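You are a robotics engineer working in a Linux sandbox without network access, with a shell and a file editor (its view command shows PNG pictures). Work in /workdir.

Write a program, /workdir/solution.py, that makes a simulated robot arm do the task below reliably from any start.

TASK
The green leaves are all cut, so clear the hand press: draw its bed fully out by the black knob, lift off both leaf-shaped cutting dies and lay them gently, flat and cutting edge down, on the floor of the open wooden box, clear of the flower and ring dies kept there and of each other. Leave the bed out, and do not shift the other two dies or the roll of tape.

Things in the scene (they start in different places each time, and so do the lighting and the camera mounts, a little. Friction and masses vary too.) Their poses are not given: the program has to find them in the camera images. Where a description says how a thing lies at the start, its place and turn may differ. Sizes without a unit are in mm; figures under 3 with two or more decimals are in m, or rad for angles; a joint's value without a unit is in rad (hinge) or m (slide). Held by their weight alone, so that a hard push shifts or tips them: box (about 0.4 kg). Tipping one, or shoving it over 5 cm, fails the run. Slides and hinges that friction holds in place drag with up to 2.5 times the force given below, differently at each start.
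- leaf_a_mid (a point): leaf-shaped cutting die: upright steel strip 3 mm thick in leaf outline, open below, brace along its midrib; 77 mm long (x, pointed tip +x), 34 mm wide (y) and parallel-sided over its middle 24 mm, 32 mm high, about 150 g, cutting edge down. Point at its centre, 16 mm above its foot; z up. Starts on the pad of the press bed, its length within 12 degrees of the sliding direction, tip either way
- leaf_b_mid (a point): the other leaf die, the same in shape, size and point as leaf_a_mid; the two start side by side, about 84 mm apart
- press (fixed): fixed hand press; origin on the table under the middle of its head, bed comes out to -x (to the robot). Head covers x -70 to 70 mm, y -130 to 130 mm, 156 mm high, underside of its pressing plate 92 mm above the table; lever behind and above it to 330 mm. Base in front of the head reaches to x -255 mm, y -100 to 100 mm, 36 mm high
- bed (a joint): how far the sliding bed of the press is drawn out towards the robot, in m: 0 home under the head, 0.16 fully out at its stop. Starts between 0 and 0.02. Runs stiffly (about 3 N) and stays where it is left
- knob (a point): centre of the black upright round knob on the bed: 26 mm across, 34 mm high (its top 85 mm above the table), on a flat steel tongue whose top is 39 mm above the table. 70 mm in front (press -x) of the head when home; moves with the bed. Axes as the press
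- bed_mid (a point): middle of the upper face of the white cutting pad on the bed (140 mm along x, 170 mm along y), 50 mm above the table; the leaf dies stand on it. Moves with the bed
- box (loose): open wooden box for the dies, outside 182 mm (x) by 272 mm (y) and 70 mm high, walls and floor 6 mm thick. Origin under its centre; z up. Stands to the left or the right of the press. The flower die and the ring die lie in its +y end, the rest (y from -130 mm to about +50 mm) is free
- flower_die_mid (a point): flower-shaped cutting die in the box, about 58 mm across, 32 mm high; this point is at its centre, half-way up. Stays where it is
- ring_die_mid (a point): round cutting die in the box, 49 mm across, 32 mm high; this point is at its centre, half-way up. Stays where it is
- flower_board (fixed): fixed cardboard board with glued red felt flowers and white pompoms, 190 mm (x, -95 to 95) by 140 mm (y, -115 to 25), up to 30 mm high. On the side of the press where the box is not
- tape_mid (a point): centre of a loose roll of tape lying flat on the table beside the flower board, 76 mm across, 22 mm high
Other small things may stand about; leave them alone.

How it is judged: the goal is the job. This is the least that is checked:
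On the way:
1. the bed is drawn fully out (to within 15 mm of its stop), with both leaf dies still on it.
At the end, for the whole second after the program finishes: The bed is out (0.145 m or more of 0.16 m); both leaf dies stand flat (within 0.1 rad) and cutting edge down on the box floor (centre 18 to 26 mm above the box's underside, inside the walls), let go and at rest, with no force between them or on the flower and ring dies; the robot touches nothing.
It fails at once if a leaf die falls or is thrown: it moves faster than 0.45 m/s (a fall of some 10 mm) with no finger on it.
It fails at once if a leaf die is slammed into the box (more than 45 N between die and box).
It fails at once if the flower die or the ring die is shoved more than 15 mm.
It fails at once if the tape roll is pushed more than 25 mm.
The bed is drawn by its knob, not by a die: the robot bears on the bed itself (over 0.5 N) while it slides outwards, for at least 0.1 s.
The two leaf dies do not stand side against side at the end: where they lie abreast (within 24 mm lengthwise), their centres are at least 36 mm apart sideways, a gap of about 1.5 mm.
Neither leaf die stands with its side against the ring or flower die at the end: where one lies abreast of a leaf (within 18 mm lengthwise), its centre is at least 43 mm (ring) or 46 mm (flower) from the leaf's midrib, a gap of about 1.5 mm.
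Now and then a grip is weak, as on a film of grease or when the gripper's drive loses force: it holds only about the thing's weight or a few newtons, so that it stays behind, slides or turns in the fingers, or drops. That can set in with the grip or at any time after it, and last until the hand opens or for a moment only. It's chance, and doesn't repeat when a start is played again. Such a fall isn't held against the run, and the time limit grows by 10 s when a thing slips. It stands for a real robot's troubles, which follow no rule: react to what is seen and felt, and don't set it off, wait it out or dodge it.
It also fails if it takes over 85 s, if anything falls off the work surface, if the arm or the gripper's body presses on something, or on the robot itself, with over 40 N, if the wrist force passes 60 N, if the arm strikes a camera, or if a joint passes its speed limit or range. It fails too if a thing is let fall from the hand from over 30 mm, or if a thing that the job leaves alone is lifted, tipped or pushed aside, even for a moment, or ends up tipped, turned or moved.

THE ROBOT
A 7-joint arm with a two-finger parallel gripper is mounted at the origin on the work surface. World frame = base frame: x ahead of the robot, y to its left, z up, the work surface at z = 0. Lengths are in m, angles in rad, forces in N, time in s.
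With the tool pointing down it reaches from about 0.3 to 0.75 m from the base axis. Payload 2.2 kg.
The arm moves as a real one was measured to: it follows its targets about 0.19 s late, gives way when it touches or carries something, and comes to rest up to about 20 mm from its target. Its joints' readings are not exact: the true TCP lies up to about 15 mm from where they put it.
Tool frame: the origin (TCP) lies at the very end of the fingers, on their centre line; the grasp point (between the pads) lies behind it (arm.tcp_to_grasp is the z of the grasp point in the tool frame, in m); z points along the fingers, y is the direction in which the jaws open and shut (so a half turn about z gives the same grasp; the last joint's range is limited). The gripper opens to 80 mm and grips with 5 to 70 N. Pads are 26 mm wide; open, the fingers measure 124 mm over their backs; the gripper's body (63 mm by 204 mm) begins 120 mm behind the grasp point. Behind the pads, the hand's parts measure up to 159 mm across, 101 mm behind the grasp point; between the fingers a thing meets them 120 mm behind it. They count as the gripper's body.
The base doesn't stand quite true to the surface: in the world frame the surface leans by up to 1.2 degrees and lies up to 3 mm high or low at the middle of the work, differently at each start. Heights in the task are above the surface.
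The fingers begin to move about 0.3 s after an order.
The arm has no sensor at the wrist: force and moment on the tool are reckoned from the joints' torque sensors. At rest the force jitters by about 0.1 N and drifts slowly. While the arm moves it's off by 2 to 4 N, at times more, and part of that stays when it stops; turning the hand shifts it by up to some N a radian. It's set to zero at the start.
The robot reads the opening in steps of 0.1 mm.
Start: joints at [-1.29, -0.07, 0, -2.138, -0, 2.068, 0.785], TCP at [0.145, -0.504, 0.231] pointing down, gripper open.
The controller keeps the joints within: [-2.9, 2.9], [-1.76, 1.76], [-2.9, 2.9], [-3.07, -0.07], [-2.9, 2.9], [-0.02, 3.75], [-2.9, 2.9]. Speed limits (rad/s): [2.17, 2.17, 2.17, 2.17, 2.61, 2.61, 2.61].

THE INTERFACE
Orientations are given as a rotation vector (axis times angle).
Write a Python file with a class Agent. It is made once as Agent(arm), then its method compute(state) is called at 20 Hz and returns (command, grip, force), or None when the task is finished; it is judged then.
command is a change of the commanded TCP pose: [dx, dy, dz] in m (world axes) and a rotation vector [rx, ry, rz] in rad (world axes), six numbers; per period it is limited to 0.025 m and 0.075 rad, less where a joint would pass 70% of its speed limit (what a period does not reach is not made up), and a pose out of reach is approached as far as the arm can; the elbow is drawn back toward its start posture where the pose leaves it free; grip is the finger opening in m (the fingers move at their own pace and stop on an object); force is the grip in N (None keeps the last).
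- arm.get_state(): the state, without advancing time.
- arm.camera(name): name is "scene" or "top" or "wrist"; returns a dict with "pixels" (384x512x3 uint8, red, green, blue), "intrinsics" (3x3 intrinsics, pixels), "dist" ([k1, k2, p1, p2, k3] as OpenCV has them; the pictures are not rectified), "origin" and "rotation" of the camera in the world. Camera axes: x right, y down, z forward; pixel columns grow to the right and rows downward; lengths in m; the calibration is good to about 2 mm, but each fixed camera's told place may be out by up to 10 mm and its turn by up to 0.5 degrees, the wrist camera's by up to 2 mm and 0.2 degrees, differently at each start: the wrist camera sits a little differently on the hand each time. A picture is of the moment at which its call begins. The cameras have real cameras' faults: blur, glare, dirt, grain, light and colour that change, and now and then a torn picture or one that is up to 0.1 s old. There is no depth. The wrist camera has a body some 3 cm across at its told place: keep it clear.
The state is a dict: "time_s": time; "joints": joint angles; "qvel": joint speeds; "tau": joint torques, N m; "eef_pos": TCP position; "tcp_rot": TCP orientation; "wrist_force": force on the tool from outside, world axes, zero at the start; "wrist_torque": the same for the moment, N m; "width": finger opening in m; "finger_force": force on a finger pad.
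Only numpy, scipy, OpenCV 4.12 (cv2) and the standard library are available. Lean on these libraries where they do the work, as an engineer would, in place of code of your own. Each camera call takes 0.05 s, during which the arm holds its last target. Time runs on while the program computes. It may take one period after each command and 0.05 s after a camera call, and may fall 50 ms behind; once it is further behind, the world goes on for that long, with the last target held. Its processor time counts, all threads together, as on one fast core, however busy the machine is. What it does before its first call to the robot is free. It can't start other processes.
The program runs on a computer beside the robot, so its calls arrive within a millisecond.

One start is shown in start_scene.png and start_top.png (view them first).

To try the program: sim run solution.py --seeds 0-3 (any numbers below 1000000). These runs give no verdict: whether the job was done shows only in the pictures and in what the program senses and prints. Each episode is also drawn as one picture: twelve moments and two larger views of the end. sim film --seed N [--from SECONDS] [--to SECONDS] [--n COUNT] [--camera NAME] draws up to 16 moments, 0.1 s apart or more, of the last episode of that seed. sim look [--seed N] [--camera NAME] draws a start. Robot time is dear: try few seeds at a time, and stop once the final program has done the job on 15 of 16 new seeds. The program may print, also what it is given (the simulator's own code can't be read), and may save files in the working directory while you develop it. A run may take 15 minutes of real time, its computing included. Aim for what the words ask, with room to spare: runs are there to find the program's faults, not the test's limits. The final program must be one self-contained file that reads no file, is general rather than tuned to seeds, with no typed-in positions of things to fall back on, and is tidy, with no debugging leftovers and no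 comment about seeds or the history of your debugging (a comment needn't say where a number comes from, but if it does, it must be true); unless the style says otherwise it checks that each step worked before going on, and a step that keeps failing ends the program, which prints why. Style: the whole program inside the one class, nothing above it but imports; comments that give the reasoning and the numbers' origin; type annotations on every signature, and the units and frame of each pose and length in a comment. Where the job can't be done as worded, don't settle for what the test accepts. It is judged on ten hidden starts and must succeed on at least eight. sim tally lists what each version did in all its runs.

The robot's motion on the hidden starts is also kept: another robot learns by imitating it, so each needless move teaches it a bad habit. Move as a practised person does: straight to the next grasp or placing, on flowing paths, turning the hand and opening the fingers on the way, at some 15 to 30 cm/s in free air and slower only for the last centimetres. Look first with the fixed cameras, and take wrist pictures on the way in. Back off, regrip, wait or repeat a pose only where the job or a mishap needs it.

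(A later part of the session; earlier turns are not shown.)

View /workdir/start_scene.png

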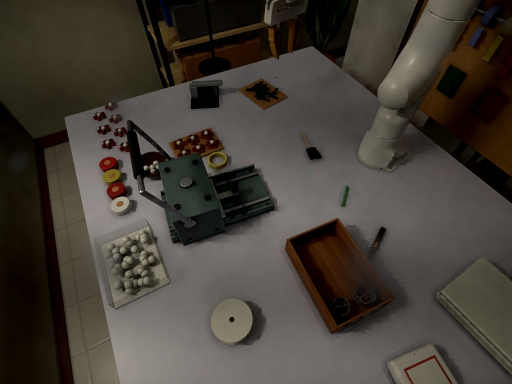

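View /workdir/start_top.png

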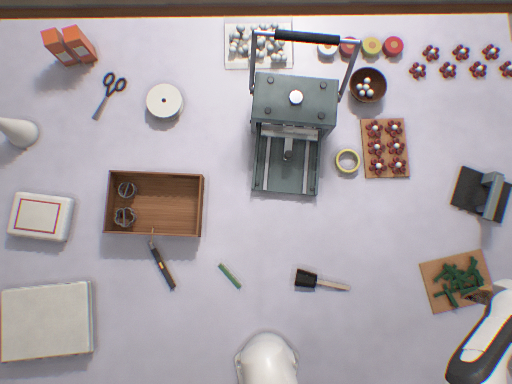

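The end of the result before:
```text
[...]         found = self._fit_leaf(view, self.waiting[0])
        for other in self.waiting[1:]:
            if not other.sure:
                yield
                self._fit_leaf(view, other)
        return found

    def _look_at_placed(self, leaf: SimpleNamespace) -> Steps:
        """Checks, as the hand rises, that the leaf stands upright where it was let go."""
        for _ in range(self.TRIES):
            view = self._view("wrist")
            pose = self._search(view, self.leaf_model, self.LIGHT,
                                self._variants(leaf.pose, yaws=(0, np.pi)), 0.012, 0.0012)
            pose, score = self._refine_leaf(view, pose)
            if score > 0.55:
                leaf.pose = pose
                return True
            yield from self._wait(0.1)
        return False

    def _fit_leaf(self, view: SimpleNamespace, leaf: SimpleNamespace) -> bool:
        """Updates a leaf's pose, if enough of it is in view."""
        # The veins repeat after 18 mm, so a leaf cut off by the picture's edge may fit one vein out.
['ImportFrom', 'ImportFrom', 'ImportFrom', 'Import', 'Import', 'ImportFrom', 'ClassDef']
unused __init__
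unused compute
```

```bash
cd /workdir && cat -n solution.py
```

```text
     1	from itertools import product
     2	from types import SimpleNamespace
     3	from typing import Any, Callable, Generator, Optional, Sequence
     4	
     5	import cv2
     6	import numpy as np
     7	from scipy.spatial.transform import Rotation
     8	
     9	
    10	class Agent:
    11	    """Draws the press bed out by its knob, then moves both leaf dies into the box.
    12	
    13	    The top camera gives the press and the box to a centimetre or two. The wrist camera then finds
    14	    each target on the way in. Its told pose shares the joints' reading error, so a target seen
    15	    with it is right relative to the fingers. The job is a generator that yields once a period.
    16	
    17	    Units are m, rad, s and N, and the frame is the world's, unless a comment says otherwise.
    18	      pose:  a thing's [x, y, z, tilt about x, tilt about y, yaw]; its origin is on its underside.
    19	      hand:  the TCP's [x, y, z, yaw], fingers down; yaw is the heading of the tool's x axis.
    20	      model: a thing's edges in its own frame, in rows of [point, 1 mm step along the edge, signed].
    21	             On a signed edge the left side, seen from above, is the brighter one.
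    22	      view:  an undistorted picture in log RGB, its camera, and a mask of the usable pixels.
    23	    """
    24	
    25	    Steps = Generator[None, None, Any]  # a part of the job: yields each period, returns its result
    26	
    27	    class Failure(Exception):
    28	        """A step cannot be done; the text says why."""
    29	
    30	    PERIOD = 0.05  # s, the control rate of 20 Hz
    31	    LAG = 0.19  # s, by which the arm follows its target
    32	    SPEED = 0.25  # m/s; with the ramps of a stroke, long moves peak near 0.3 m/s
    33	    TRIES = 4  # of one step, before the program gives up
    34	
    35	    # Sizes from the task, in m; heights are above the table. The bed's frame is the press's,
    36	    # carried along by the bed.
    37	    TRAVEL = 0.16
    38	    KNOB_X, KNOB_TOP, KNOB_WIDTH = -0.14, 0.085, 0.026
    39	    PAD_TOP = 0.05
    40	    DIE_HEIGHT, DIE_WIDTH = 0.032, 0.034
    41	    BOX_FLOOR, BOX_RIM = 0.006, 0.07
    42	    # One side of a leaf's outline from the tip back, in mm in its frame, read off wrist pictures.
    43	    LEAF_SIDE = ((39, 0), (27, 10), (12, 17), (-12, 17), (-27.5, 14), (-36.5, 7))
    44	
    45	    OUT_ENOUGH = 0.152  # m of travel: the task's 0.145, and 7 mm for the error of measuring it
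    46	    TIP_GAP = 0.01  # m from fingertips to a die's foot, less 3 mm of sag: the die lands first
    47	    CARRY = 0.115  # m, TCP height in transit: a held die passes some 35 mm above the box's rim
    48	    WIDE, NARROW = 0.056, 0.048  # m, openings: 11 mm spare a side to grasp, 7 mm to let go
    49	    KNOB_GRIP, DIE_GRIP = 30.0, 20.0  # N, many times the bed's 7.5 N drag and a die's 1.5 N weight
    50	
    51	    # Weights on log R, G, B. LIGHT is brightness; WOOD is high where it is orange and dark.
    52	    LIGHT = (1 / 3, 1 / 3, 1 / 3)
    53	    WOOD = (0.85, 0.0, -1.0)
    54	
    55	    def __init__(self, arm: Any) -> None:
    56	        cv2.setNumThreads(1)  # all threads' time counts, and the pictures are too small to gain
    57	        self.arm = arm
    58	        self.leaf_model = self._leaf_edges()
    59	        # Points in m in a leaf's frame: its outline, and that with the narrowly open fingers' backs.
    60	        self.outline = np.array([(x, side * y, 0) for x, y in self.LEAF_SIDE for side in (1, -1)]) / 1000
    61	        fingers = list(product((-0.013, 0.013), np.linspace(-0.046, 0.046, 7), (0,)))
    62	        self.footprint = np.vstack([self.outline, fingers])
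    63	        self.lens_maps: dict = {}  # for undistorting, by camera name
    64	
    65	        self.state = arm.get_state()
    66	        self.sent_pos = np.array(self.state["eef_pos"])  # the commanded TCP pose, summed up here
    67	        self.sent_rot = Rotation.from_rotvec(self.state["tcp_rot"])
    68	        self.goal = np.append(self.sent_pos, self.sent_rot.as_euler("ZYX")[0])  # hand, after all strokes
    69	        self.strokes: list = []  # (start time, duration, change of hand)
    70	        self.trim = np.zeros(6)  # shift and rotation vector added to overcome the joints' friction
    71	        self.anchored = False  # True while the hand rests against what it holds
    72	        self.opening, self.force = 0.08, self.KNOB_GRIP
    73	        self.firm_width = 0.0  # m, the opening when the held leaf was lifted
    74	        self.askew = False  # True if that leaf may since have moved in the fingers
    75	
    76	        self.bed, self.box = np.zeros(6), np.zeros(6)  # poses, set by the survey
    77	        self.travel = 0.01  # m that the bed is out; the middle of its starting range until seen
    78	        self.bed_seen = False  # by the wrist camera
    79	        self.waiting: list = []  # leaves yet to move, the next first: pose, and sure if well seen
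    80	        self.placed: list = []  # poses of the leaves in the box
    81	        self.script = self._job()
    82	
    83	    def compute(self, state: dict) -> Optional[tuple]:
    84	        """Advances the job by one period."""
    85	        self.state = state
    86	        try:
    87	            next(self.script)
    88	        except StopIteration:
    89	            return None
    90	        except self.Failure as failure:
    91	            print(f"Stopped: {failure}.")
    92	            return None
    93	        return self._command(), self.opening, self.force
    94	
    95	    # ------------------------------------------------------------------------------- the job
    96	
    97	    def _job(self) -> Steps:
    98	        """The whole task. Each step checks its own result and raises Failure if it cannot get it."""
    99	        yield from self._survey()
   100	        yield from self._draw_bed()
   101	        while self.waiting:
   102	            yield from self._move_leaf(self.waiting[0])
   103	            self.placed.append(self.waiting.pop(0).pose)
   104	        yield from self._settle()
   105	        print("Done: the bed is out and both leaf dies stand in the box.")
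   106	
   107	    def _survey(self) -> Steps:
   108	        """Finds the press and the box. A torn picture is soon replaced by a good one."""
   109	        for _ in range(self.TRIES):
   110	            if self._find_furniture(self._view("top")):
   111	                return
   112	            yield
   113	        raise self.Failure("the top camera does not show the press and the box")
   114	
   115	    def _draw_bed(self) -> Steps:
   116	        """Pulls the bed out, and checks by sight while the hand heads for the first leaf."""
   117	        def knob() -> np.ndarray:
   118	            # The pads cover the knob's upper 28 mm, and the tips stay 18 mm above the tongue.
   119	            return self._hand_at(self.bed, (self.KNOB_X, 0, 0.057))
   120	
   121	        for _ in range(self.TRIES):
   122	            # From 50 mm above the knob the camera sees the rails and the bed's front together.
   123	            self._stroke(self._time_to(knob()), z=self.bed[2] + self.KNOB_TOP + 0.05)
   124	            yield from self._approach(knob, self._look_at_bed, "knob")
   125	            if (yield from self._grip(knob, self._look_at_bed, self.KNOB_WIDTH, self.KNOB_GRIP)):
   126	                yield from self._pull()
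   127	            yield from self._release(self.WIDE, self.bed[2] + 0.125, self.bed[2] + self.KNOB_TOP)
   128	
   129	            if self.travel > self.TRAVEL - 0.02:  # as far as the hand's own way can tell
   130	                self._glide(self._hand_at(self._expected_leaves()[0], (0, 0, 0)))
   131	            yield from self._wait(0.3)  # for the fingers to rise out of the way of the base's front
   132	            for _ in range(self.TRIES):
   133	                if (yield from self._look_at_bed()):
   134	                    break
   135	                yield
   136	            else:
   137	                raise self.Failure("the wrist camera does not show the bed after the pull")
   138	            if self.travel >= self.OUT_ENOUGH:
   139	                self.waiting = [SimpleNamespace(pose=pose, sure=False) for pose in self._expected_leaves()]
   140	                self.box[2] = self.bed[2]  # the table is at much the same height there
   141	                return
   142	            print(f"The bed is only {1000 * self.travel:.0f} mm out; taking the knob again.")
   143	        raise self.Failure("the bed does not come fully out")
   144	
   145	    def _expected_leaves(self) -> list:
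   146	        """The poses about which to search for the leaves: 84 mm apart, in the middle of the pad.
   147	
   148	        The one nearer the box comes first, so that neither is carried over the other.
   149	        """
   150	        side = np.sign(self._local(self.bed, self.box[:3])[1])
   151	        return [self._on(self.bed, (0, y, self.PAD_TOP)) for y in (0.042 * side, -0.042 * side)]
   152	
   153	    def _pull(self) -> Steps:
   154	        """Draws the gripped knob until the bed's stop halts the hand or the knob slips out."""
   155	        start, out = self.state["eef_pos"].copy(), -self._turn(self.bed)[:, 0]
   156	        length = self.TRAVEL - self.travel
   157	        # The brisk stroke ends short. A creep overlaps its end and meets the stop too slowly to
   158	        # jolt the dies. The arm gives about 1 mm per N, so 40 mm beyond the stop is the limit.
   159	        aim = self.goal[:3] + out * max(length - 0.012, 0)
   160	        end = self._stroke(0.5 + length / 0.16, xy=aim[:2], z=aim[2])
   161	        moved = [0.0] * 3  # m along the slide, one for each period
   162	        while self.state["width"] > self.KNOB_WIDTH - 0.009:  # the pads give 3 mm; more is a slip
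   163	            moved.append((self.state["eef_pos"] - start) @ out)
   164	            beyond = (self._reference(self._now())[:3] - start) @ out - moved[-1]
   165	            stalled = beyond > 0.016 and moved[-1] - moved[-3] < 0.001  # more than the drag can cause
   166	            if self._now() > end + self.LAG and (stalled or beyond > 0.04):
   167	                break
   168	            if moved[-1] > length + 0.025:
   169	                break  # the fingers must be sliding along the knob
   170	            if self._now() > end - 0.6:
   171	                self._creep(0.045 * out)
   172	            yield
   173	        # A knob that slipped out has stayed behind by about the pads' width.
   174	        drawn = float(np.clip(moved[-1] - (0 if self._firm() else 0.026), 0, length + 0.01))
   175	        self.bed[:3] += out * drawn
   176	        self.travel = min(self.travel + drawn, self.TRAVEL)
   177	
   178	    def _move_leaf(self, leaf: SimpleNamespace) -> Steps:
   179	        """Brings one leaf into the box, finding and taking it again if it gets away."""
   180	        def grasp() -> np.ndarray:
   181	            return self._hand_at(leaf.pose, (0, 0, self.TIP_GAP))
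   182	
   183	        for _ in range(self.TRIES):
   184	            yield from self._approach(grasp, self._look_at_leaves, "leaf die")
   185	            if not (yield from self._grip(grasp, self._look_at_leaves, self.DIE_WIDTH, self.DIE_GRIP)):
   186	                print("The grasp missed the leaf die; looking again.")
   187	                yield from self._release(self.WIDE, self.bed[2] + self.CARRY, self.bed[2] + self.KNOB_TOP)
   188	                yield from self._find_fallen(leaf)
   189	                continue
   190	
   191	            gap = self.state["eef_pos"][2] - leaf.pose[2]  # m, fingertips above the die's foot
   192	            delivered = yield from self._while_held(self._carry(gap))
   193	            # The leaf is under the hand, or has flown on with it for the 0.15 s of its fall.
   194	            now = self._now()
   195	            drift = self._reference(now) - self._reference(now - 0.15)
   196	            spot = self.state["eef_pos"] + np.append(drift[:2], 0)
   197	            if delivered and not self.askew:  # take the floor's height as felt, within reason
   198	                self.box[2] += np.clip(spot[2] - gap - self.BOX_FLOOR - self.box[2], -0.01, 0.01)
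   199	            leaf.pose = np.array([*spot[:2], self._support(spot), 0, 0, self.goal[3]])
   200	            yield from self._release(self.NARROW, self.box[2] + self.CARRY, self.box[2] + self.BOX_RIM)
   201	
   202	            if not (delivered and (yield from self._look_at_placed(leaf))):
   203	                print("The leaf die is not where it should be; looking for it.")
   204	                yield from self._find_fallen(leaf)
   205	            if self._rests_in_box(leaf.pose):
   206	                return
   207	        raise self.Failure("a leaf die keeps getting away")
   208	
   209	    def _carry(self, gap: float) -> Steps:
   210	        """Lifts the gripped leaf, whose foot is gap m below the TCP, and sets it down in the box."""
   211	        slot = self._choose_slot()
   212	
   213	        def rest() -> np.ndarray:
   214	            return self._hand_at(self._on(self.box, (*slot[:2], self.BOX_FLOOR), slot[2]), (0, 0, gap))
   215	
   216	        yield from self._lift()
   217	        self.firm_width, self.askew = self.state["width"], False
   218	        for _ in range(self.TRIES):
   219	            yield from self._approach(rest, self._look_at_box, "box")
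   220	            if (yield from self._set_down(rest)):
   221	                return
   222	            print("The leaf die met something above the box's floor; trying again.")
   223	            self._halt()
   224	            self._stroke(0.7, z=self.box[2] + self.CARRY)
   225	            yield from self._settle()
   226	        raise self.Failure("the way down into the box is blocked")
   227	
   228	    def _lift(self) -> Steps:
   229	        """Rises until the gripped leaf may move sideways. A grip that fades at once is made anew."""
   230	        low, high = self.goal[2], max(self.box[2], self.bed[2]) + self.CARRY
   231	        for _ in range(self.TRIES):
   232	            self._stroke(0.4 + (high - low) / 0.2, z=high)
   233	            while self._firm() and self._reference(self._now())[2] < high - 0.025:
   234	                yield
   235	            self.anchored = False
   236	            if self._firm():
   237	                return
   238	            print("The grip went weak; putting the leaf die back to grip it again.")
   239	            self._halt()
   240	            self._stroke(0.3, z=low)
   241	            yield from self._settle()
   242	            self.opening = self.NARROW
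   243	            yield from self._wait(0.45)  # the fingers' 0.3 s delay, and their way out
   244	            yield from self._close(self.DIE_WIDTH, self.DIE_GRIP)
   245	        raise self.Failure("the grip on a leaf die keeps going weak")
   246	
< truncated lines 247-708 >
..., (-255, 100)], 28, True)]
   709	                           + self._strip(-255, -100, 100, -100, 36) + self._rails(-255, -100), 8)
   710	
   711	    def _bed_edges(self) -> np.ndarray:
   712	        """Knob, tongue, bed front and pad, with the base's long edges, which sliding does not alter."""
   713	        front = 1000 * self.travel - 245  # just inside the base's front end
   714	        disc = [(-140 + 13 * np.cos(a), -13 * np.sin(a)) for a in np.linspace(0, 2 * np.pi, 33)]
   715	        lines = [(disc, 85, True), ([(-80, 84), (-80, 14)], 39, True), ([(-80, -14), (-80, -84)], 39, True)]
   716	        lines += self._strip(-120, -82, -12, 12, 39) + self._strip(front, front + 170, 100, -100, 36)
   717	        if front < -110:
   718	            lines += self._rails(front, -95)
   719	        if self.travel > 0.04:
   720	            lines.append(([(-65, -85), (75, -85), (75, 85), (-65, 85), (-65, -85)], 50, True))
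   721	        return self._edges(lines, 5)
   722	
   723	    def _box_edges(self, box: np.ndarray, view: SimpleNamespace) -> np.ndarray:
   724	        """The box's outline for a view: the foot of a wall seen from outside, else its rim."""
   725	        x, y, _ = 1000 * self._local(box, view.origin)
   726	        corners = np.array([(-1, -1), (1, -1), (1, 1), (-1, 1), (-1, -1)])
   727	        lines = []
   728	        for wall, outside in enumerate((y < -136, x > 91, y > 136, x < -91)):
   729	            lines.append((corners[wall:wall + 2] * (91, 136), 0 if outside else 70, True))
   730	        return self._edges(lines, 5)
   731	
   732	    def _leaf_edges(self) -> np.ndarray:
   733	        """A leaf's top: the outline, darker or lighter than the ground, and ribs over dark cells."""
   734	        lines = [([*self.LEAF_SIDE, *[(x, -y) for x, y in self.LEAF_SIDE[::-1]]], 32, False)]
   735	        for x0, x1 in ((-30, -20), (-14, -2), (5, 29)):  # the midrib, between the veins' roots
   736	            lines += self._strip(x0, x1, -1.7, 1.7, 32)
   737	        for root, side in product((0.6, -17.8), (1, -1)):
   738	            for offset, order in ((-2.1, -side), (2.1, side)):
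   739	                lines.append(([(root + offset + 0.83 * y, side * y) for y in (2.5, 12)][::order], 32, True))
   740	        return self._edges(lines, 1.5)
   741	
   742	    # ------------------------------------------------------------------ geometry and vision
   743	
   744	    @staticmethod
   745	    def _turn(pose: np.ndarray) -> np.ndarray:
   746	        """A pose's rotation matrix."""
   747	        return cv2.Rodrigues(np.array([pose[3], pose[4], 0.0]))[0] @ cv2.Rodrigues(np.array([0.0, 0.0, pose[5]]))[0]
   748	
   749	    def _world(self, pose: np.ndarray, points: np.ndarray) -> np.ndarray:
   750	        """Points in a thing's frame, given in the world's."""
   751	        return points @ self._turn(pose).T + pose[:3]
   752	
   753	    def _local(self, pose: np.ndarray, points: np.ndarray) -> np.ndarray:
   754	        """Points in the world's frame, given in a thing's."""
   755	        return (points - pose[:3]) @ self._turn(pose)
   756	
   757	    def _on(self, pose: np.ndarray, point: Sequence[float], yaw: float = 0.0) -> np.ndarray:
   758	        """The pose of something at a point and yaw in a thing's frame."""
   759	        return np.append(self._world(pose, np.array(point)), pose[3:] + (0, 0, yaw))
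   760	
   761	    @staticmethod
   762	    def _variants(pose: np.ndarray, heights: Sequence[float] = (0,), yaws: Sequence[float] = (0,)) -> list:
   763	        """A pose, raised and turned by every pair of the given amounts."""
   764	        return [pose + (0, 0, height, 0, 0, yaw) for height, yaw in product(heights, yaws)]
   765	
   766	    @staticmethod
   767	    def _project(view: SimpleNamespace, points: np.ndarray) -> np.ndarray:
   768	        """The pixels (column, row) of world points."""
   769	        rays = (points - view.origin) @ view.matrix.T
   770	        return rays[..., :2] / np.maximum(rays[..., 2:], 0.01)
   771	
   772	    @staticmethod
   773	    def _sample(image: np.ndarray, pixels: np.ndarray) -> np.ndarray:
   774	        """An image's values at a 2-D array of pixels; zero outside it."""
   775	        return cv2.remap(image, np.ascontiguousarray(pixels, np.float32), None, cv2.INTER_LINEAR)
   776	
   777	    def _hide(self, view: SimpleNamespace, corners: np.ndarray) -> None:
   778	        """Masks out what lies behind the convex body with these world corners."""
   779	        cv2.fillConvexPoly(view.mask, cv2.convexHull(self._project(view, corners).astype(np.int32)), 0)
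   780	
   781	    def _view(self, name: str) -> SimpleNamespace:
   782	        """Takes a picture. The median drops dead pixels; in logs, contrast is free of the lighting."""
   783	        width = self.arm.get_state()["width"]
   784	        shot = self.arm.camera(name)
   785	        lens, size, turn = shot["intrinsics"], shot["pixels"].shape[1::-1], Rotation.from_rotvec(shot["rotation"])
   786	        if name not in self.lens_maps:
   787	            self.lens_maps[name] = cv2.initUndistortRectifyMap(lens, shot["dist"], None, lens, size, cv2.CV_16SC2)
   788	        pixels = cv2.remap(cv2.medianBlur(shot["pixels"], 3), *self.lens_maps[name], cv2.INTER_LINEAR,
   789	                           borderMode=cv2.BORDER_REPLICATE)
   790	        mask = np.zeros(size[::-1], np.uint8)
   791	        mask[4:-4, 4:-4] = 1
   792	        view = SimpleNamespace(logs=cv2.LUT(pixels, np.log(np.arange(256, dtype=np.float32) + 10)), mask=mask,
   793	                               origin=np.array(shot["origin"]), focal=lens[0, 0], matrix=lens @ turn.as_matrix().T)
   794	        if name == "wrist":
   795	            # The picture may be older than the state, so the tool's pose is taken from the camera's,
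   796	            # through its told mount (tool frame). The fingers are wedges, padded by a few mm.
   797	            view.tool = turn * Rotation.from_rotvec([-0.1747, -0.1763, 1.5645]).inv()
   798	            view.tcp = view.origin - view.tool.apply([0.0654, 0.0203, -0.1847])
   799	            for side in (1, -1):
   800	                finger = [(x, side * (width / 2 + y), z) for x in (-0.016, 0.016)
   801	                          for z, back in ((0.002, 0.005), (-0.06, 0.03), (-0.125, 0.042)) for y in (-0.002, back)]
   802	                self._hide(view, view.tcp + view.tool.apply(finger))
   803	        return view
   804	
   805	    @staticmethod
   806	    def _plan(view: SimpleNamespace, image: np.ndarray, corner: np.ndarray, cell: float,
   807	              size: Sequence[int]) -> np.ndarray:
   808	        """An image laid on the level plane through a world corner: columns along x, cell m each."""
   809	        cells = np.column_stack([(cell, 0, 0), (0, cell, 0), corner - view.origin])
   810	        return cv2.warpPerspective(image, view.matrix @ cells, (int(size[0]), int(size[1])),
   811	                                   flags=cv2.INTER_LINEAR | cv2.WARP_INVERSE_MAP)
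   812	
   813	    def _find_patch(self, view: SimpleNamespace, colour: np.ndarray, height: float, blocks: list,
   814	                    yaws: np.ndarray) -> np.ndarray:
   815	        """The pose at which a shape holds the most of a colour, with the least in a border round it.
   816	
   817	        The shape is seen at the z height and made of blocks (x from, x to, half width) in its frame.
   818	        """
   819	        cell, corner = 0.008, np.array([0.0, -0.85, height])  # the plan covers all the arm can reach
   820	        plan = self._plan(view, colour, corner, cell, (140, 213))
   821	        x, y = np.meshgrid(*[np.arange(-38, 39) * cell] * 2)
   822	        best, best_score = np.zeros(6), -np.inf
   823	        for yaw in yaws:
   824	            along, across = np.cos(yaw) * x + np.sin(yaw) * y, np.cos(yaw) * y - np.sin(yaw) * x
   825	            away = np.min([np.maximum(np.maximum(x0 - along, along - x1), abs(across) - half)
   826	                           for x0, x1, half in blocks], 0)
   827	            inside, border = away < 0, (away >= 0) & (away < 0.025)
   828	            kernel = np.float32(inside / inside.sum() - border / border.sum())
   829	            _, score, _, at = cv2.minMaxLoc(cv2.filter2D(plan, -1, kernel, borderType=cv2.BORDER_CONSTANT))
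   830	            if score > best_score:
   831	                best, best_score = np.array([*(corner[:2] + cell * np.array(at)), 0, 0, 0, yaw]), score
   832	        return best
   833	
   834	    @staticmethod
   835	    def _slopes(image: np.ndarray) -> np.ndarray:
   836	        """An image's gradient, per pixel."""
   837	        return cv2.merge([cv2.Sobel(image, -1, 1, 0, scale=1 / 8), cv2.Sobel(image, -1, 0, 1, scale=1 / 8)])
   838	
   839	    @staticmethod
   840	    def _directions(vectors: np.ndarray) -> np.ndarray:
   841	        """2-D vectors, and the same at the doubled angle, which is blind to an edge's sign."""
   842	        x, y = vectors[..., 0], vectors[..., 1]
   843	        return np.stack([x, y, x * x - y * y, 2 * x * y], -1)
   844	
   845	    def _search(self, view: SimpleNamespace, model: np.ndarray, mix: tuple, guesses: list, reach: float,
   846	                cell: float) -> np.ndarray:
   847	        """The guessed pose, shifted by up to reach m in x and y, whose edges best match the view's.
   848	
   849	        Picture and model are both laid on a level plane, in cells of cell m. There a shift of the
   850	        thing is a shift of its template, and one correlation tries them all.
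   851	        """
   852	        height = guesses[0][2] + model[:, 2].mean()
   853	        traces = []
   854	        for guess in guesses:
   855	            rays = self._world(guess, np.stack([model[:, :3], model[:, :3] + model[:, 3:6]])) - view.origin
   856	            traces.append(view.origin[:2] + rays[..., :2] * (height - view.origin[2]) / rays[..., 2:])
   857	        low, margin = np.min(traces, (0, 1, 2)), round(reach / cell)
   858	        size = np.ceil((np.max(traces, (0, 1, 2)) - low) / cell).astype(int) + 1
   859	        corner = np.append(low - margin * cell, height)
   860	
   861	        blur = max(0.8, 0.8 * cell * view.focal / (view.origin[2] - height))  # pixels, against aliasing
   862	        image = cv2.GaussianBlur(cv2.transform(view.logs, np.float32([mix])), (0, 0), blur)
   863	        slopes = self._slopes(self._plan(view, image, corner, cell, size + 2 * margin))
   864	        valid = cv2.erode(self._plan(view, view.mask, corner, cell, size + 2 * margin), None)
   865	        # Edges well above the grain (4 % a cell) count alike, so that glare cannot outvote the rest.
   866	        slopes *= (valid / np.sqrt(slopes[..., 0] ** 2 + slopes[..., 1] ** 2 + 0.04 ** 2))[..., None]
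   867	        signed = model[:, 6] > 0
   868	        depth = 2 if signed.all() else 4
   869	        field = np.ascontiguousarray(self._directions(slopes)[..., :depth])
   870	
   871	        best, best_score = guesses[0], -np.inf
   872	        for guess, (points, ahead) in zip(guesses, traces):
   873	            normals = (ahead - points)[:, ::-1] * (-1, 1)
   874	            wanted = self._directions(normals / np.linalg.norm(normals, axis=1, keepdims=True))
   875	            wanted *= np.where(signed[:, None], (1, 1, 0, 0), (0, 0, 1, 1))
   876	            template = np.zeros((size[1], size[0], depth), np.float32)
   877	            columns, rows = np.rint((points - low) / cell).astype(int).T
   878	            np.add.at(template, (rows, columns), wanted[:, :depth])
   879	            _, score, _, at = cv2.minMaxLoc(cv2.matchTemplate(field, template, cv2.TM_CCORR))
   880	            score *= 1 - 4 * abs(guess[2] - guesses[0][2])  # another height must fit better: 4 % a cm
   881	            if score > best_score:
   882	                best, best_score = guess + np.append((np.array(at) - margin) * cell, np.zeros(4)), score
   883	        return best
   884	
   885	    def _refine(self, view: SimpleNamespace, model: np.ndarray, mix: tuple, guess: np.ndarray,
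   886	                spread: Sequence[float]) -> tuple:
   887	        """The pose that puts a model on the view's edges to a fraction of a pixel, and its score.
   888	
   889	        Each round finds the edge along each point's normal and takes a robust Gauss-Newton step.
   890	        spread is how far each part of the guessed pose may be out; it holds what the view leaves open.
   891	        """
   892	        slopes = self._slopes(cv2.GaussianBlur(cv2.transform(view.logs, np.float32([mix])), (0, 0), 1.0))
   893	        pose, prior, signed = guess.copy(), np.diag(4 / np.square(spread)), model[:, 6] > 0
   894	        for reach in (4, 3, 2, 2, 2):  # pixels
   895	            points = self._world(pose, model[:, :3])
   896	            pixels = self._project(view, points)
   897	            along = self._project(view, self._world(pose, model[:, :3] + model[:, 3:6])) - pixels
   898	            normals = along[:, ::-1] * (1, -1)
   899	            normals /= np.linalg.norm(normals, axis=1, keepdims=True)
   900	            offsets = np.arange(-reach, reach + 0.1, 0.25)
   901	            probes = np.float32(pixels[:, None] + offsets[:, None] * normals[:, None])
   902	            visible = self._sample(view.mask, probes).all(1)
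   903	            found = cv2.remap(slopes, probes, None, cv2.INTER_CUBIC)
   904	            across = np.einsum("nki,ni->nk", found, normals)
   905	            across = np.where(signed[:, None], across, abs(across))
   906	            miss, peak = offsets[across.argmax(1)], across.max(1).clip(0)
   907	            # Edges as faint as the grain (1.5 % a pixel), or far from the model, count for less.
   908	            strength = peak ** 2 / (peak ** 2 + 0.015 ** 2)
   909	            weight = visible * (abs(miss) < reach) * strength / (1 + (2 * miss / reach) ** 2)
   910	            moves = (self._project(view, points + 1e-4 * np.eye(3)[:, None]) - pixels) / 1e-4
   911	            shift = np.einsum("kni,ni->nk", moves, normals)  # pixels along the normal per m
   912	            axes = np.column_stack([(1, 0, 0), (0, 1, 0), self._turn(pose)[:, 2]])
   913	            jacobian = np.hstack([shift, np.cross(points - pose[:3], shift) @ axes])
   914	            pose += np.linalg.solve(jacobian.T @ (jacobian * weight[:, None]) + prior,
   915	                                    jacobian.T @ (weight * miss) + prior @ (guess - pose))
   916	
   917	        # The score is how well the gradients agree with the normals, over 40 % of the model at least.
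   918	        middle = len(offsets) // 2
   919	        square = (found[:, middle] ** 2).sum(1)
   920	        agree = np.where(signed, across[:, middle] / np.sqrt(square + 0.02 ** 2),
   921	                         (2 * across[:, middle] ** 2 - square) / (square + 0.02 ** 2))
   922	        return pose, float(agree[visible].sum() / max(visible.sum(), 0.4 * len(model)))
```

```bash
cd /workdir && sed -n 246,480p solution.py
```

```bash
cd /workdir && sed -n 480,710p solution.py
```

```text

    def _set_down(self, rest: Callable[[], np.ndarray]) -> Steps:
        """Lowers the held leaf until the floor bears it. False if it is stopped far too high."""
        # A die that has slid hangs up to 25 mm low, so the slow part starts that much sooner.
        margin = 0.042 if self.askew else 0.018  # m; the creep covers 7 mm of it during the brisk stroke
        end = self._stroke(0.5 + (self.goal[2] - rest()[2] - margin) / 0.2, z=rest()[2] + margin)
        yield from self._wait(0.25)  # the last look is taken where the hand is slowest
        if (yield from self._steer(rest, self._look_at_box, 0.0)):
            self._stroke(0.5, z=rest()[2] + margin)

        forces, heights = [], []
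        while self.goal[2] > rest()[2] - 0.045:
            forces.append(self.state["wrist_force"][2])
            heights.append(self.state["eef_pos"][2])
            # The reckoned force has an offset of some N in motion; the descent's median is its zero.
            push, above = forces[-1] - np.median(forces), heights[-1] - rest()[2]
            stalled = len(heights) > 6 and push > 3.5 and heights[-3] - heights[-1] < 0.0012
            if push > 14 or stalled:  # 14 N is under a third of what counts as a slam
                if above > 0.035:  # more than a die can slide or turn: it is on a wall or a die
                    return False
                if above < (0.004 if self.askew else 0.009) or push > 14:
                    return True
                self.force = 5.0  # it touched early, so it hangs askew: let the floor level it
            if self._now() > end - 0.45:
                self._creep(np.array([0, 0, -0.03]))
            yield
        raise self.Failure("the box's floor is not felt")

    def _find_fallen(self, leaf: SimpleNamespace) -> Steps:
        """Searches about leaf.pose for a leaf standing on the table, the box's floor or the pad."""
        spot, yaw = leaf.pose.copy(), self.goal[3]
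        ahead, left = np.array([np.cos(yaw), np.sin(yaw)]), np.array([-np.sin(yaw), np.cos(yaw)])
        self.opening = 0.08
        # From 40 mm short of the spot the fingers do not hide it. Side views see behind walls.
        for aside in (0, 0.07, -0.07):
            stand = np.array([*(spot[:2] - 0.04 * ahead + aside * left), self.box[2] + 0.14, yaw])
            self._stroke(self._time_to(stand), xy=stand[:2], z=stand[2], yaw=yaw)
            yield from self._settle()
            view = self._view_past_head()
            for other in self.placed + [waiting.pose for waiting in self.waiting[1:]]:
                self._hide(view, self._world(other, self.outline + (0, 0, self.DIE_HEIGHT)))
            for level in (self.bed[2] + self.PAD_TOP, self.box[2] + self.BOX_FLOOR / 2):
                guesses = self._variants(np.array([*spot[:2], level, 0, 0, 0]), yaws=np.arange(0, 2 * np.pi, 0.1))
                pose = self._search(view, self.leaf_model, self.LIGHT, guesses, 0.11, 0.0015)
                pose[2] = self._support(pose[:3])
                pose, score = self._refine_leaf(view, pose)
                # The ring die or an edge of the press can score 0.5, so the limit is higher here.
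                if score > 0.58 and abs(pose[2] - level) < 0.02:
                    leaf.pose, leaf.sure = pose, True
                    return
        raise self.Failure("a leaf die slipped out and is not seen standing upright nearby")

    # --------------------------------------------------------------- reaching and gripping

    def _approach(self, target: Callable[[], np.ndarray], look: Callable[[], Steps], name: str) -> Steps:
        """Glides to above a target hand, steering by wrist pictures, until it is time to descend."""
        end, next_look, seen = self._glide(target()), 0.0, False
        while True:
            gap = np.linalg.norm(self.state["eef_pos"][:2] - self.goal[:2])
            if self.opening > 0 and gap < 0.2:
                self.opening = self.WIDE
            # Over the last 40 mm the descent blends in. That way takes 0.4 s, and the tips need
            # 0.6 s to come down to the target's top, so the hand is in line by then.
            if seen and gap < 0.04 and end - self._now() < 0.45:
                return
            if gap < 0.11 and self._now() >= next_look:
                if (yield from self._steer(target, look, end)):
                    seen = gap < 0.07  # from further off the pictures are blurred by the speed
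                next_look = self._now() + 0.15
            if self._now() > end + 2.5:
                raise self.Failure(f"the wrist camera does not show the {name}")
            yield

    def _steer(self, target: Callable[[], np.ndarray], look: Callable[[], Steps], end: float) -> Steps:
        """Takes one look, and bends the path to reach the corrected target by the time end."""
        if not (yield from look()):
            return False
        hand = target()
        self._stroke(max(0.4, end - self._now()), xy=hand[:2], yaw=hand[3])
        return True

    def _grip(self, target: Callable[[], np.ndarray], look: Callable[[], Steps], width: float, force: float) -> Steps:
        """Descends to a target hand and grips. False if the tips land on something or hold nothing."""
        free = self.state["wrist_force"][2]
        end = self._stroke(0.5 + (self.goal[2] - target()[2]) / 0.18, z=target()[2])
        yield from self._wait(0.25)  # the last look is taken where the hand is slowest
        if (yield from self._steer(target, look, 0.0)):
            self._stroke(0.4, z=target()[2])
        # The order to close takes 0.3 s, so it goes out just before the hand arrives.
        while self._now() < end - 0.2:
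            if self.state["wrist_force"][2] > free + 12:  # N, thrice the error in motion
                return False
            yield
        return (yield from self._close(width, force))

    def _close(self, width: float, force: float) -> Steps:
        """Closes the fingers. True if they stop on something of the given width."""
        self.opening, self.force = 0.0, force
        deadline = self._now() + 1.2
        yield from self._wait(0.3)
        while not self._firm() and self._now() < deadline:
            yield
        self.anchored = True
        return abs(self.state["width"] - width) < 0.006

    def _firm(self) -> bool:
        """Whether the pads press about as hard as they were ordered to."""
        return self.state["finger_force"] > 0.8 * self.force

    def _while_held(self, steps: Steps) -> Steps:
        """Runs steps to their end while watching the grip. False as soon as the die is gone."""
        for _ in steps:
            yield
            if self.state["width"] < self.DIE_WIDTH - 0.007:
                return False
            # The fingers bend more as a die slides to their tips: 0.3 mm less width for some 5 mm.
            if not self._firm() or self.state["width"] < self.firm_width - 0.0003:
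                self.askew = True
        return True

    def _release(self, opening: float, height: float, clear: float) -> Steps:
        """Lets go and rises to the TCP z height; returns on passing the z clear."""
        self.opening, self.anchored = opening, True
        self._halt()
        # The target comes back to the hand during the fingers' delay, or the arm would spring.
        here = self.state["eef_pos"]
        self._stroke(0.3, xy=here[:2], z=here[2])
        deadline = self._now() + 1.2
        yield from self._wait(0.3)
        while self.state["width"] < min(opening - 0.01, 0.038) and self._now() < deadline:
            yield
        self.anchored = False
        self._stroke(0.4 + abs(height - here[2]) / 0.22, z=height)
        while self._reference(self._now())[2] < clear:
            yield

    # ----------------------------------------------------------------------- room in the box

    def _support(self, point: np.ndarray) -> float:
        """The z of the surface under a world point: the pad, the box's floor or the table."""
        if self._distance(self._on(self.bed, (0.005, 0, 0)), (0.07, 0.085), point) < 0:
            return self.bed[2] + self.PAD_TOP
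        if self._distance(self.box, (0.088, 0.133), point) < 0:
            return self.box[2] + self.BOX_FLOOR
        return (self.bed[2] + self.box[2]) / 2

    def _room(self, points: np.ndarray) -> tuple:
        """Least distances from sets of points in the box's frame: to its walls, to the dies in it."""
        walls = np.minimum(0.085 - abs(points[..., 0]), 0.13 - abs(points[..., 1]))
        dies = 0.056 - points[..., 1]  # the flower and ring dies keep beyond this y
        for other in self.placed:
            dies = np.minimum(dies, self._distance(other, (0.039, 0.017), self._world(self.box, points)))
        return walls.min(-1), dies.min(-1)

    def _choose_slot(self) -> np.ndarray:
        """[x, y, yaw] in the box's frame with 8 mm of room all round, as near the middle as can be.

        Above the middle the wrist camera sees both end walls, and room is left for the second leaf.
        """
        slots = np.array(list(product(np.arange(-10, 11, 2) * 0.004, np.arange(-26, 9) * 0.004, (0, np.pi / 2))))

        def at_slots(points: np.ndarray) -> np.ndarray:
            # Points in a leaf's frame, given in the box's for every slot.
            turned = points[:, [1, 0, 2]] * (-1, 1, 1)
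            return np.where(slots[:, 2, None, None] > 0, turned, points) + (slots * (1, 1, 0))[:, None]

        # The gripper's body comes down to the height of the press's head, which may stand close by.
        body = at_slots(np.array(list(product((-0.032, 0.032), np.linspace(-0.102, 0.102, 5), (0,)))))
        head = self._from_head(self._world(self.box, body))
        room = np.min([*self._room(at_slots(self.footprint)), head.min(1)], 0)
        # A mm of room is worth 10 mm of way in x or 30 mm in y, and 3 mm a quarter turn of the hand.
        return slots[np.argmax(room.clip(None, 0.008) - abs(slots) @ (0.1, 0.033, 0.002))]

    def _from_head(self, points: np.ndarray) -> np.ndarray:
        """Level distances of world points from the press's head, with 10 mm for the lever's pivots."""
        return self._distance(self._on(self.bed, (self.travel, 0, 0)), (0.07, 0.14), points)

    def _distance(self, pose: np.ndarray, half: tuple, points: np.ndarray) -> np.ndarray:
        """Level distances of world points from a rectangle at a pose; negative inside it."""
        beyond = abs(self._local(pose, points)[..., :2]) - half
        return np.linalg.norm(beyond.clip(0), axis=-1) + beyond.max(-1).clip(None, 0)

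    def _rests_in_box(self, pose: np.ndarray) -> bool:
        """Whether a leaf at this pose may stay: in the box, and clear of the other dies."""
        walls, dies = self._room(self._local(self.box, self._world(pose, self.outline)))
        finger_room, _ = self._room(self._local(self.box, self._world(pose, self.footprint)))
        # One that fell against a wall might lean on it, so it is moved if the fingers fit beside it.
        return dies > 0.004 and (walls > 0.003 or (walls > -0.006 and finger_room < -0.006))

    # -------------------------------------------------------------------------------- motion

    def _now(self) -> float:
        """The time, which camera calls advance within a period."""
        return self.arm.get_state()["time_s"]

    def _wait(self, duration: float) -> Steps:
        """Lets duration s pass while the strokes run on."""
        end = self._now() + duration
        while self._now() < end - 1e-3:
            yield

    def _settle(self) -> Steps:
        """Lets the arm finish its strokes."""
        yield from self._wait(max(start + span for start, span, _ in self.strokes) + self.LAG - self._now())

    def _reference(self, time: float) -> np.ndarray:
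        """The planned hand at a time. Strokes are half cosines that add up, so corners are rounded."""
        hand = self.goal.copy()
        for start, span, change in self.strokes:
            if time < start + span:
                hand -= change * (1 + np.cos(np.pi * max(time - start, 0) / span)) / 2
        return hand

    def _stroke(self, duration: float, xy: Optional[np.ndarray] = None, z: Optional[float] = None,
                yaw: Optional[float] = None) -> float:
        """Starts to move the given parts of the hand's goal to new values; returns the end time."""
        goal, now = self.goal.copy(), self._now()
        for part, value in ((slice(0, 2), xy), (2, z), (3, yaw)):
            if value is not None:
                goal[part] = value
        self.strokes.append((now, duration, goal - self.goal))
        self.goal = goal
        return now + duration

    def _creep(self, velocity: np.ndarray) -> None:
        """Called each period, adds a steady velocity in m/s that builds up in 0.4 s."""
        aim = self.goal[:3] + velocity * self.PERIOD
        self._stroke(0.4, xy=aim[:2], z=aim[2])

    def _time_to(self, hand: np.ndarray) -> float:
        """Duration of a level move to a hand: 0.45 s for the ramps, turning at about 0.8 rad/s."""
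        way = hand - self._reference(self._now())
        return 0.45 + max(np.linalg.norm(way[:2]) / self.SPEED, abs(way[3]) / 0.8)

    def _glide(self, hand: np.ndarray) -> float:
```

```text
    def _glide(self, hand: np.ndarray) -> float:
        """Starts a move to a hand's x, y and yaw, round the press's head; returns the end time."""
        now, span = self._now(), self._time_to(hand)
        self._stroke(span, xy=hand[:2], yaw=hand[3])
        shares = np.linspace(0, 1, 15)
        hands = [self._reference(now + share * span) for share in shares]
        swept = np.array([self._world(np.array([*at[:3], 0, 0, at[3]]), self.footprint) for at in hands])
        # If the straight way passes within 25 mm of the head, thrice the arm's error in motion,
        # it bows out to the front by the least that will do.
        out, bump = -self._turn(self.bed)[:, 0], np.sin(np.pi * shares)[:, None, None] ** 2
        wanted = min(0.025, self._from_head(swept[[0, -1]]).min() - 0.003)
        for bow in np.arange(0, 0.1, 0.005):
            if self._from_head(swept + bow * bump * out).min() >= wanted:
                break
        change = np.array([*(bow * out[:2]), 0, 0])
        self.strokes += [(now, span / 2, change), (now + span / 2, span / 2, -change)]
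        return now + span

    def _halt(self) -> None:
        """Drops what is left of all strokes."""
        self.goal, self.strokes = self._reference(self._now()), []

    def _hand_at(self, pose: np.ndarray, point: Sequence[float]) -> np.ndarray:
        """The hand at a point in a thing's frame, with the jaws along the thing's y axis.

        Of the two yaws that do so, the one with the camera outwards keeps the last joint in range.
        The choice leans to the present yaw, so that it cannot flip from one look to the next.
        """
        position = self._world(pose, np.array(point))
        outward = np.arctan2(position[1], position[0]) / 2
        liked = np.clip(self.goal[3], outward, outward + 0.3)
        return np.append(position, liked + (pose[5] - liked + np.pi / 2) % np.pi - np.pi / 2)

    def _command(self) -> np.ndarray:
        """This period's change of the commanded pose: the reference plus the trim."""
        def down(yaw: float) -> Rotation:
            # The tool's orientation with the fingers straight down.
            return Rotation.from_euler("ZX", [yaw, np.pi])

        state = self.arm.get_state()
        ahead = self._reference(state["time_s"] + self.PERIOD)
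        due = self._reference(state["time_s"] + self.PERIOD - self.LAG)  # where the arm should be now
        if self.anchored:
            self.trim *= 0.8  # friction turns round with the next move, which the old trim would bend
        else:
            # Friction leaves the arm up to 10 mm short. That error is integrated at 2.5 /s, slow
            # against the lag, and only under some 4 cm/s: in fast moves it would wind up.
            error = np.append(due[:3] - state["eef_pos"],
                              (down(due[3]) * Rotation.from_rotvec(state["tcp_rot"]).inv()).as_rotvec())
            speed = abs(ahead - due) / self.LAG
            level = np.linalg.norm(speed[:2])
            speeds = np.array([level, level, max(level, speed[2]), level, level, max(level, speed[3] / 5)])
            calm = 1 / (1 + (speeds / 0.04) ** 2)
            bound = np.repeat([0.008, 0.04], 3)  # m and rad; larger errors are contact, not friction
            self.trim += self.PERIOD * (2.5 * calm * error.clip(-bound, bound) - 2 * (1 - calm) * self.trim)
            self.trim = self.trim.clip(-3 * bound, 3 * bound)

        # Both parts stay just inside the limits per period, so that the sum kept here stays true.
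        shift = ahead[:3] + self.trim[:3] - self.sent_pos
        shift *= 0.024 / max(np.linalg.norm(shift), 0.024)
        turn = (Rotation.from_rotvec(self.trim[3:]) * down(ahead[3]) * self.sent_rot.inv()).as_rotvec()
        turn *= 0.07 / max(np.linalg.norm(turn), 0.07)
        self.sent_pos = self.sent_pos + shift
        self.sent_rot = Rotation.from_rotvec(turn) * self.sent_rot
        return np.append(shift, turn)

    # ------------------------------------------------------------------------ finding things
    # Scores run from 0 (no match) to 1. In sharp pictures the press and the box score 0.7 or more
    # and a leaf 0.55 or more; the limits leave room below that for blur and glare. The yields spread
    # the computing over periods, so that the arm keeps moving.

    def _find_furniture(self, view: SimpleNamespace) -> bool:
        """Sets the poses of the bed and the box from a fixed camera's view."""
        # log(R/G), less the table's, hardly depends on the light. It is about -0.1 on the teal
        # press and 0.25 on wood, and nothing else of either colour is as large.
        warmth = cv2.GaussianBlur(view.logs[..., 0] - view.logs[..., 1], (0, 0), 1.0)
        warmth -= np.median(warmth)
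        press = self._find_patch(view, np.clip(-warmth / 0.08, 0, 1), 0.156,
                                 [(-0.07, 0.07, 0.12), (-0.26, -0.07, 0.09)], np.arange(-0.7, 0.71, 0.1))
        box = self._find_patch(view, np.clip(warmth / 0.25, 0, 1), 0.05,
                               [(-0.095, 0.095, 0.14)], np.arange(-0.6, 0.61, 0.15))
        fits = []
        for pose, model, mix in ((press, self._press_edges(), self.LIGHT),
                                 (box, self._box_edges(box, view), self.WOOD)):
            guesses = self._variants(pose, yaws=np.arange(-0.09, 0.091, 0.03))
            pose = self._search(view, model, mix, guesses, 0.025, 0.003)
            fits.append(self._refine(view, model, mix, pose, (0.01, 0.01, 0.001, 0.001, 0.001, 0.05)))
        (press, press_score), (self.box, box_score) = fits
        self.bed = self._on(press, (-self.travel, 0, 0))

        # The outline is the same after a half turn. The +y end is the one mottled by grey dies;
        # the samples lie in the box's frame, at the height of their tops.
        end = np.array(list(product(np.arange(-0.06, 0.061, 0.003), np.arange(0.07, 0.106, 0.003), (0.038,))))
        ends = self._sample(warmth, self._project(view, self._world(self.box, np.stack([end, end * (1, -1, 1)]))))
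        mottle = ends.std(1) / ends.mean(1)
        if mottle[1] > 1.5 * mottle[0]:
            self.box[5] += np.pi
        return min(press_score, box_score) > 0.45

    def _view_past_head(self) -> SimpleNamespace:
        """A new wrist view, with what the press's head hides masked out."""
        view = self._view("wrist")
        head = np.array(list(product((-0.072, 0.07), (-0.13, 0.13), (0.092, 0.156))))  # press frame
        self._hide(view, self._world(self.bed, head + (self.travel, 0, 0)))
        return view

    def _look_at_bed(self) -> Steps:
        """Updates the bed's pose and travel from a new wrist picture."""
        view, model = self._view_past_head(), self._bed_edges()
        # Top camera and joints together may be 35 mm out, and blur can spoil the height of one look.
        guesses = self._variants(self.bed, (0, -0.01, 0.01), (0,) if self.bed_seen else (0, -0.03, 0.03))
        pose = self._search(view, model, self.LIGHT, guesses, 0.045, 0.0025)
        yield
        pose, score = self._refine(view, model, self.LIGHT, pose, (0.01, 0.01, 0.01, 0.005, 0.005, 0.03))
        if score < 0.5:
            return False
        self.bed, self.bed_seen = pose, True
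        self._measure_travel(view)
        return True

    def _measure_travel(self, view: SimpleNamespace) -> None:
        """Reads the bed's travel from how far ahead of it the base's front edge lies, if in view."""
        travels = np.arange(-0.01, min(self.travel + 0.025, self.TRAVEL + 0.01), 0.001)
        across = [y for y in np.arange(-0.096, 0.097, 0.004) if abs(y) > 0.018]  # beside the tongue
        # In the bed's frame. With the bed at its stop, the edge was measured at x = -92.5 mm.
        lines = np.array([[(travel - 0.2525, y, 0.028) for y in across] for travel in travels])
        pixels = self._project(view, self._world(self.bed, lines))
        # Brightness plus twice the warmth: the edge of the teal base outdoes that of its shadow.
        shade = self._sample(cv2.transform(view.logs, np.float32([[2.3, -1.6, 0.3]])), pixels)
        valid = self._sample(view.mask, pixels)
        both = valid[:-4] * valid[4:]
        step = ((shade[:-4] - shade[4:]) * both).sum(1) / np.maximum(both.sum(1), 12)
        if step.max() > 0.25:
            self.travel = float(np.clip(travels[2 + step.argmax()], 0, self.TRAVEL))

    def _look_at_leaves(self) -> Steps:
        """Updates the next leaf from a new wrist picture, and the other one while it is unsure."""
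        view = self._view_past_head()
        found = self._fit_leaf(view, self.waiting[0])
        for other in self.waiting[1:]:
            if not other.sure:
                yield
                self._fit_leaf(view, other)
        return found

    def _look_at_placed(self, leaf: SimpleNamespace) -> Steps:
        """Checks, as the hand rises, that the leaf stands upright where it was let go."""
        for _ in range(self.TRIES):
            view = self._view("wrist")
            pose = self._search(view, self.leaf_model, self.LIGHT,
                                self._variants(leaf.pose, yaws=(0, np.pi)), 0.012, 0.0012)
            pose, score = self._refine_leaf(view, pose)
            if score > 0.55:
                leaf.pose = pose
                return True
            yield from self._wait(0.1)
        return False

    def _fit_leaf(self, view: SimpleNamespace, leaf: SimpleNamespace) -> bool:
        """Updates a leaf's pose, if enough of it is in view."""
        # The veins repeat after 18 mm, so a leaf cut off by the picture's edge may fit one vein out.
        points = self._world(leaf.pose, self.leaf_model[:, :3])
        shifts = np.outer((0,) if leaf.sure else (0, 0.02), self._turn(self.bed)[:, 0])
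        if self._sample(view.mask, self._project(view, points + shifts[:, None])).mean(1).min() < 0.65:
            return False
        # A leaf starts within 12 degrees of the slide, tip either way.
        yaws = (0, -0.07, 0.07) if leaf.sure else np.add.outer((0, np.pi), np.arange(-0.21, 0.22, 0.07)).ravel()
        pose = self._search(view, self.leaf_model, self.LIGHT, self._variants(leaf.pose, yaws=yaws),
                            0.022 if leaf.sure else 0.035, 0.0012)
        pose, score = self._refine_leaf(view, pose)
        if score > 0.42:
            leaf.pose, leaf.sure = pose, leaf.sure or score > 0.5
        return score > 0.42

    def _refine_leaf(self, view: SimpleNamespace, pose: np.ndarray) -> tuple:
        """Pose and score of a leaf whose height and tilt are given by what it stands on."""
        return self._refine(view, self.leaf_model, self.LIGHT, pose, (0.005, 0.005, 2e-4, 1e-3, 1e-3, 0.1))

    def _look_at_box(self) -> Steps:
        """Updates the box's pose from a new wrist picture, taken with a leaf in the hand."""
        view = self._view("wrist")
        held = list(product((-0.044, 0.044), (-0.019, 0.019), (-0.028, 0.012)))  # tool frame
        self._hide(view, view.tcp + view.tool.apply(held))
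        model = self._box_edges(self.box, view)
        pose = self._search(view, model, self.WOOD, [self.box], 0.04, 0.002)
        yield
        # The height shows only with both end walls in view; once a leaf is down it is known by touch.
        visible = self._sample(view.mask, self._project(view, self._world(pose, model[:, :3]))[None])[0]
        ends = min(visible[model[:, 1] > 0.135].sum(), visible[model[:, 1] < -0.135].sum())
        z_spread = 1e-4
        if ends >= 8 and not self.placed:
            z_spread = 0.01
            guesses = self._variants(pose, (0, -0.006, 0.006, -0.012, 0.012))
            pose = self._search(view, model, self.WOOD, guesses, 0.012, 0.002)
        pose, score = self._refine(view, model, self.WOOD, pose, (0.01, 0.01, z_spread, 0.004, 0.004, 0.03))
        if score > 0.45:
            self.box = pose
        return score > 0.45

    # --------------------------------------------------------------------------- edge models
    # Lines are (corners, height, signed), in mm in the thing's frame. Sizes that the task does not
    # give (head plate, rails, tongue, bed front, the pad's offset, veins) were read off pictures.

    @staticmethod
    def _edges(lines: list, spacing: float) -> np.ndarray:
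        """A model, in m, with a point every spacing mm along the lines."""
        rows = []
        for corners, height, signed in lines:
            corners = np.array(corners, float)
            for start, end in zip(corners[:-1], corners[1:]):
                length = np.linalg.norm(end - start)
                count = max(1, round(length / spacing))
                for share in (np.arange(count) + 0.5) / count:
                    rows.append((*(start + share * (end - start)), height, *(end - start) / length, 0, signed))
        return np.array(rows) / (*[1000] * 6, 1)

    @staticmethod
    def _strip(x0: float, x1: float, y0: float, y1: float, height: float) -> list:
        """Both edges of a strip along x, in mm: a bright one if y0 < y1, else a dark one."""
        return [([(x0, y0), (x1, y0)], height, True), ([(x1, y1), (x0, y1)], height, True)]

    def _rails(self, x0: float, x1: float) -> list:
        """The two steel rails on the base between two x in mm."""
        return self._strip(x0, x1, 54, 66, 28) + self._strip(x0, x1, -66, -54, 28)

    def _press_edges(self) -> np.ndarray:
        """The press from above: head plate, the base's front and sides, and the rails."""
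        head = [(-70, 120), (70, 120), (70, -120), (-70, -120)]
        return self._edges([(head, 150, True), ([(-255, -100), (-255, 100)], 28, True)]
                           + self._strip(-255, -100, 100, -100, 36) + self._rails(-255, -100), 8)
```

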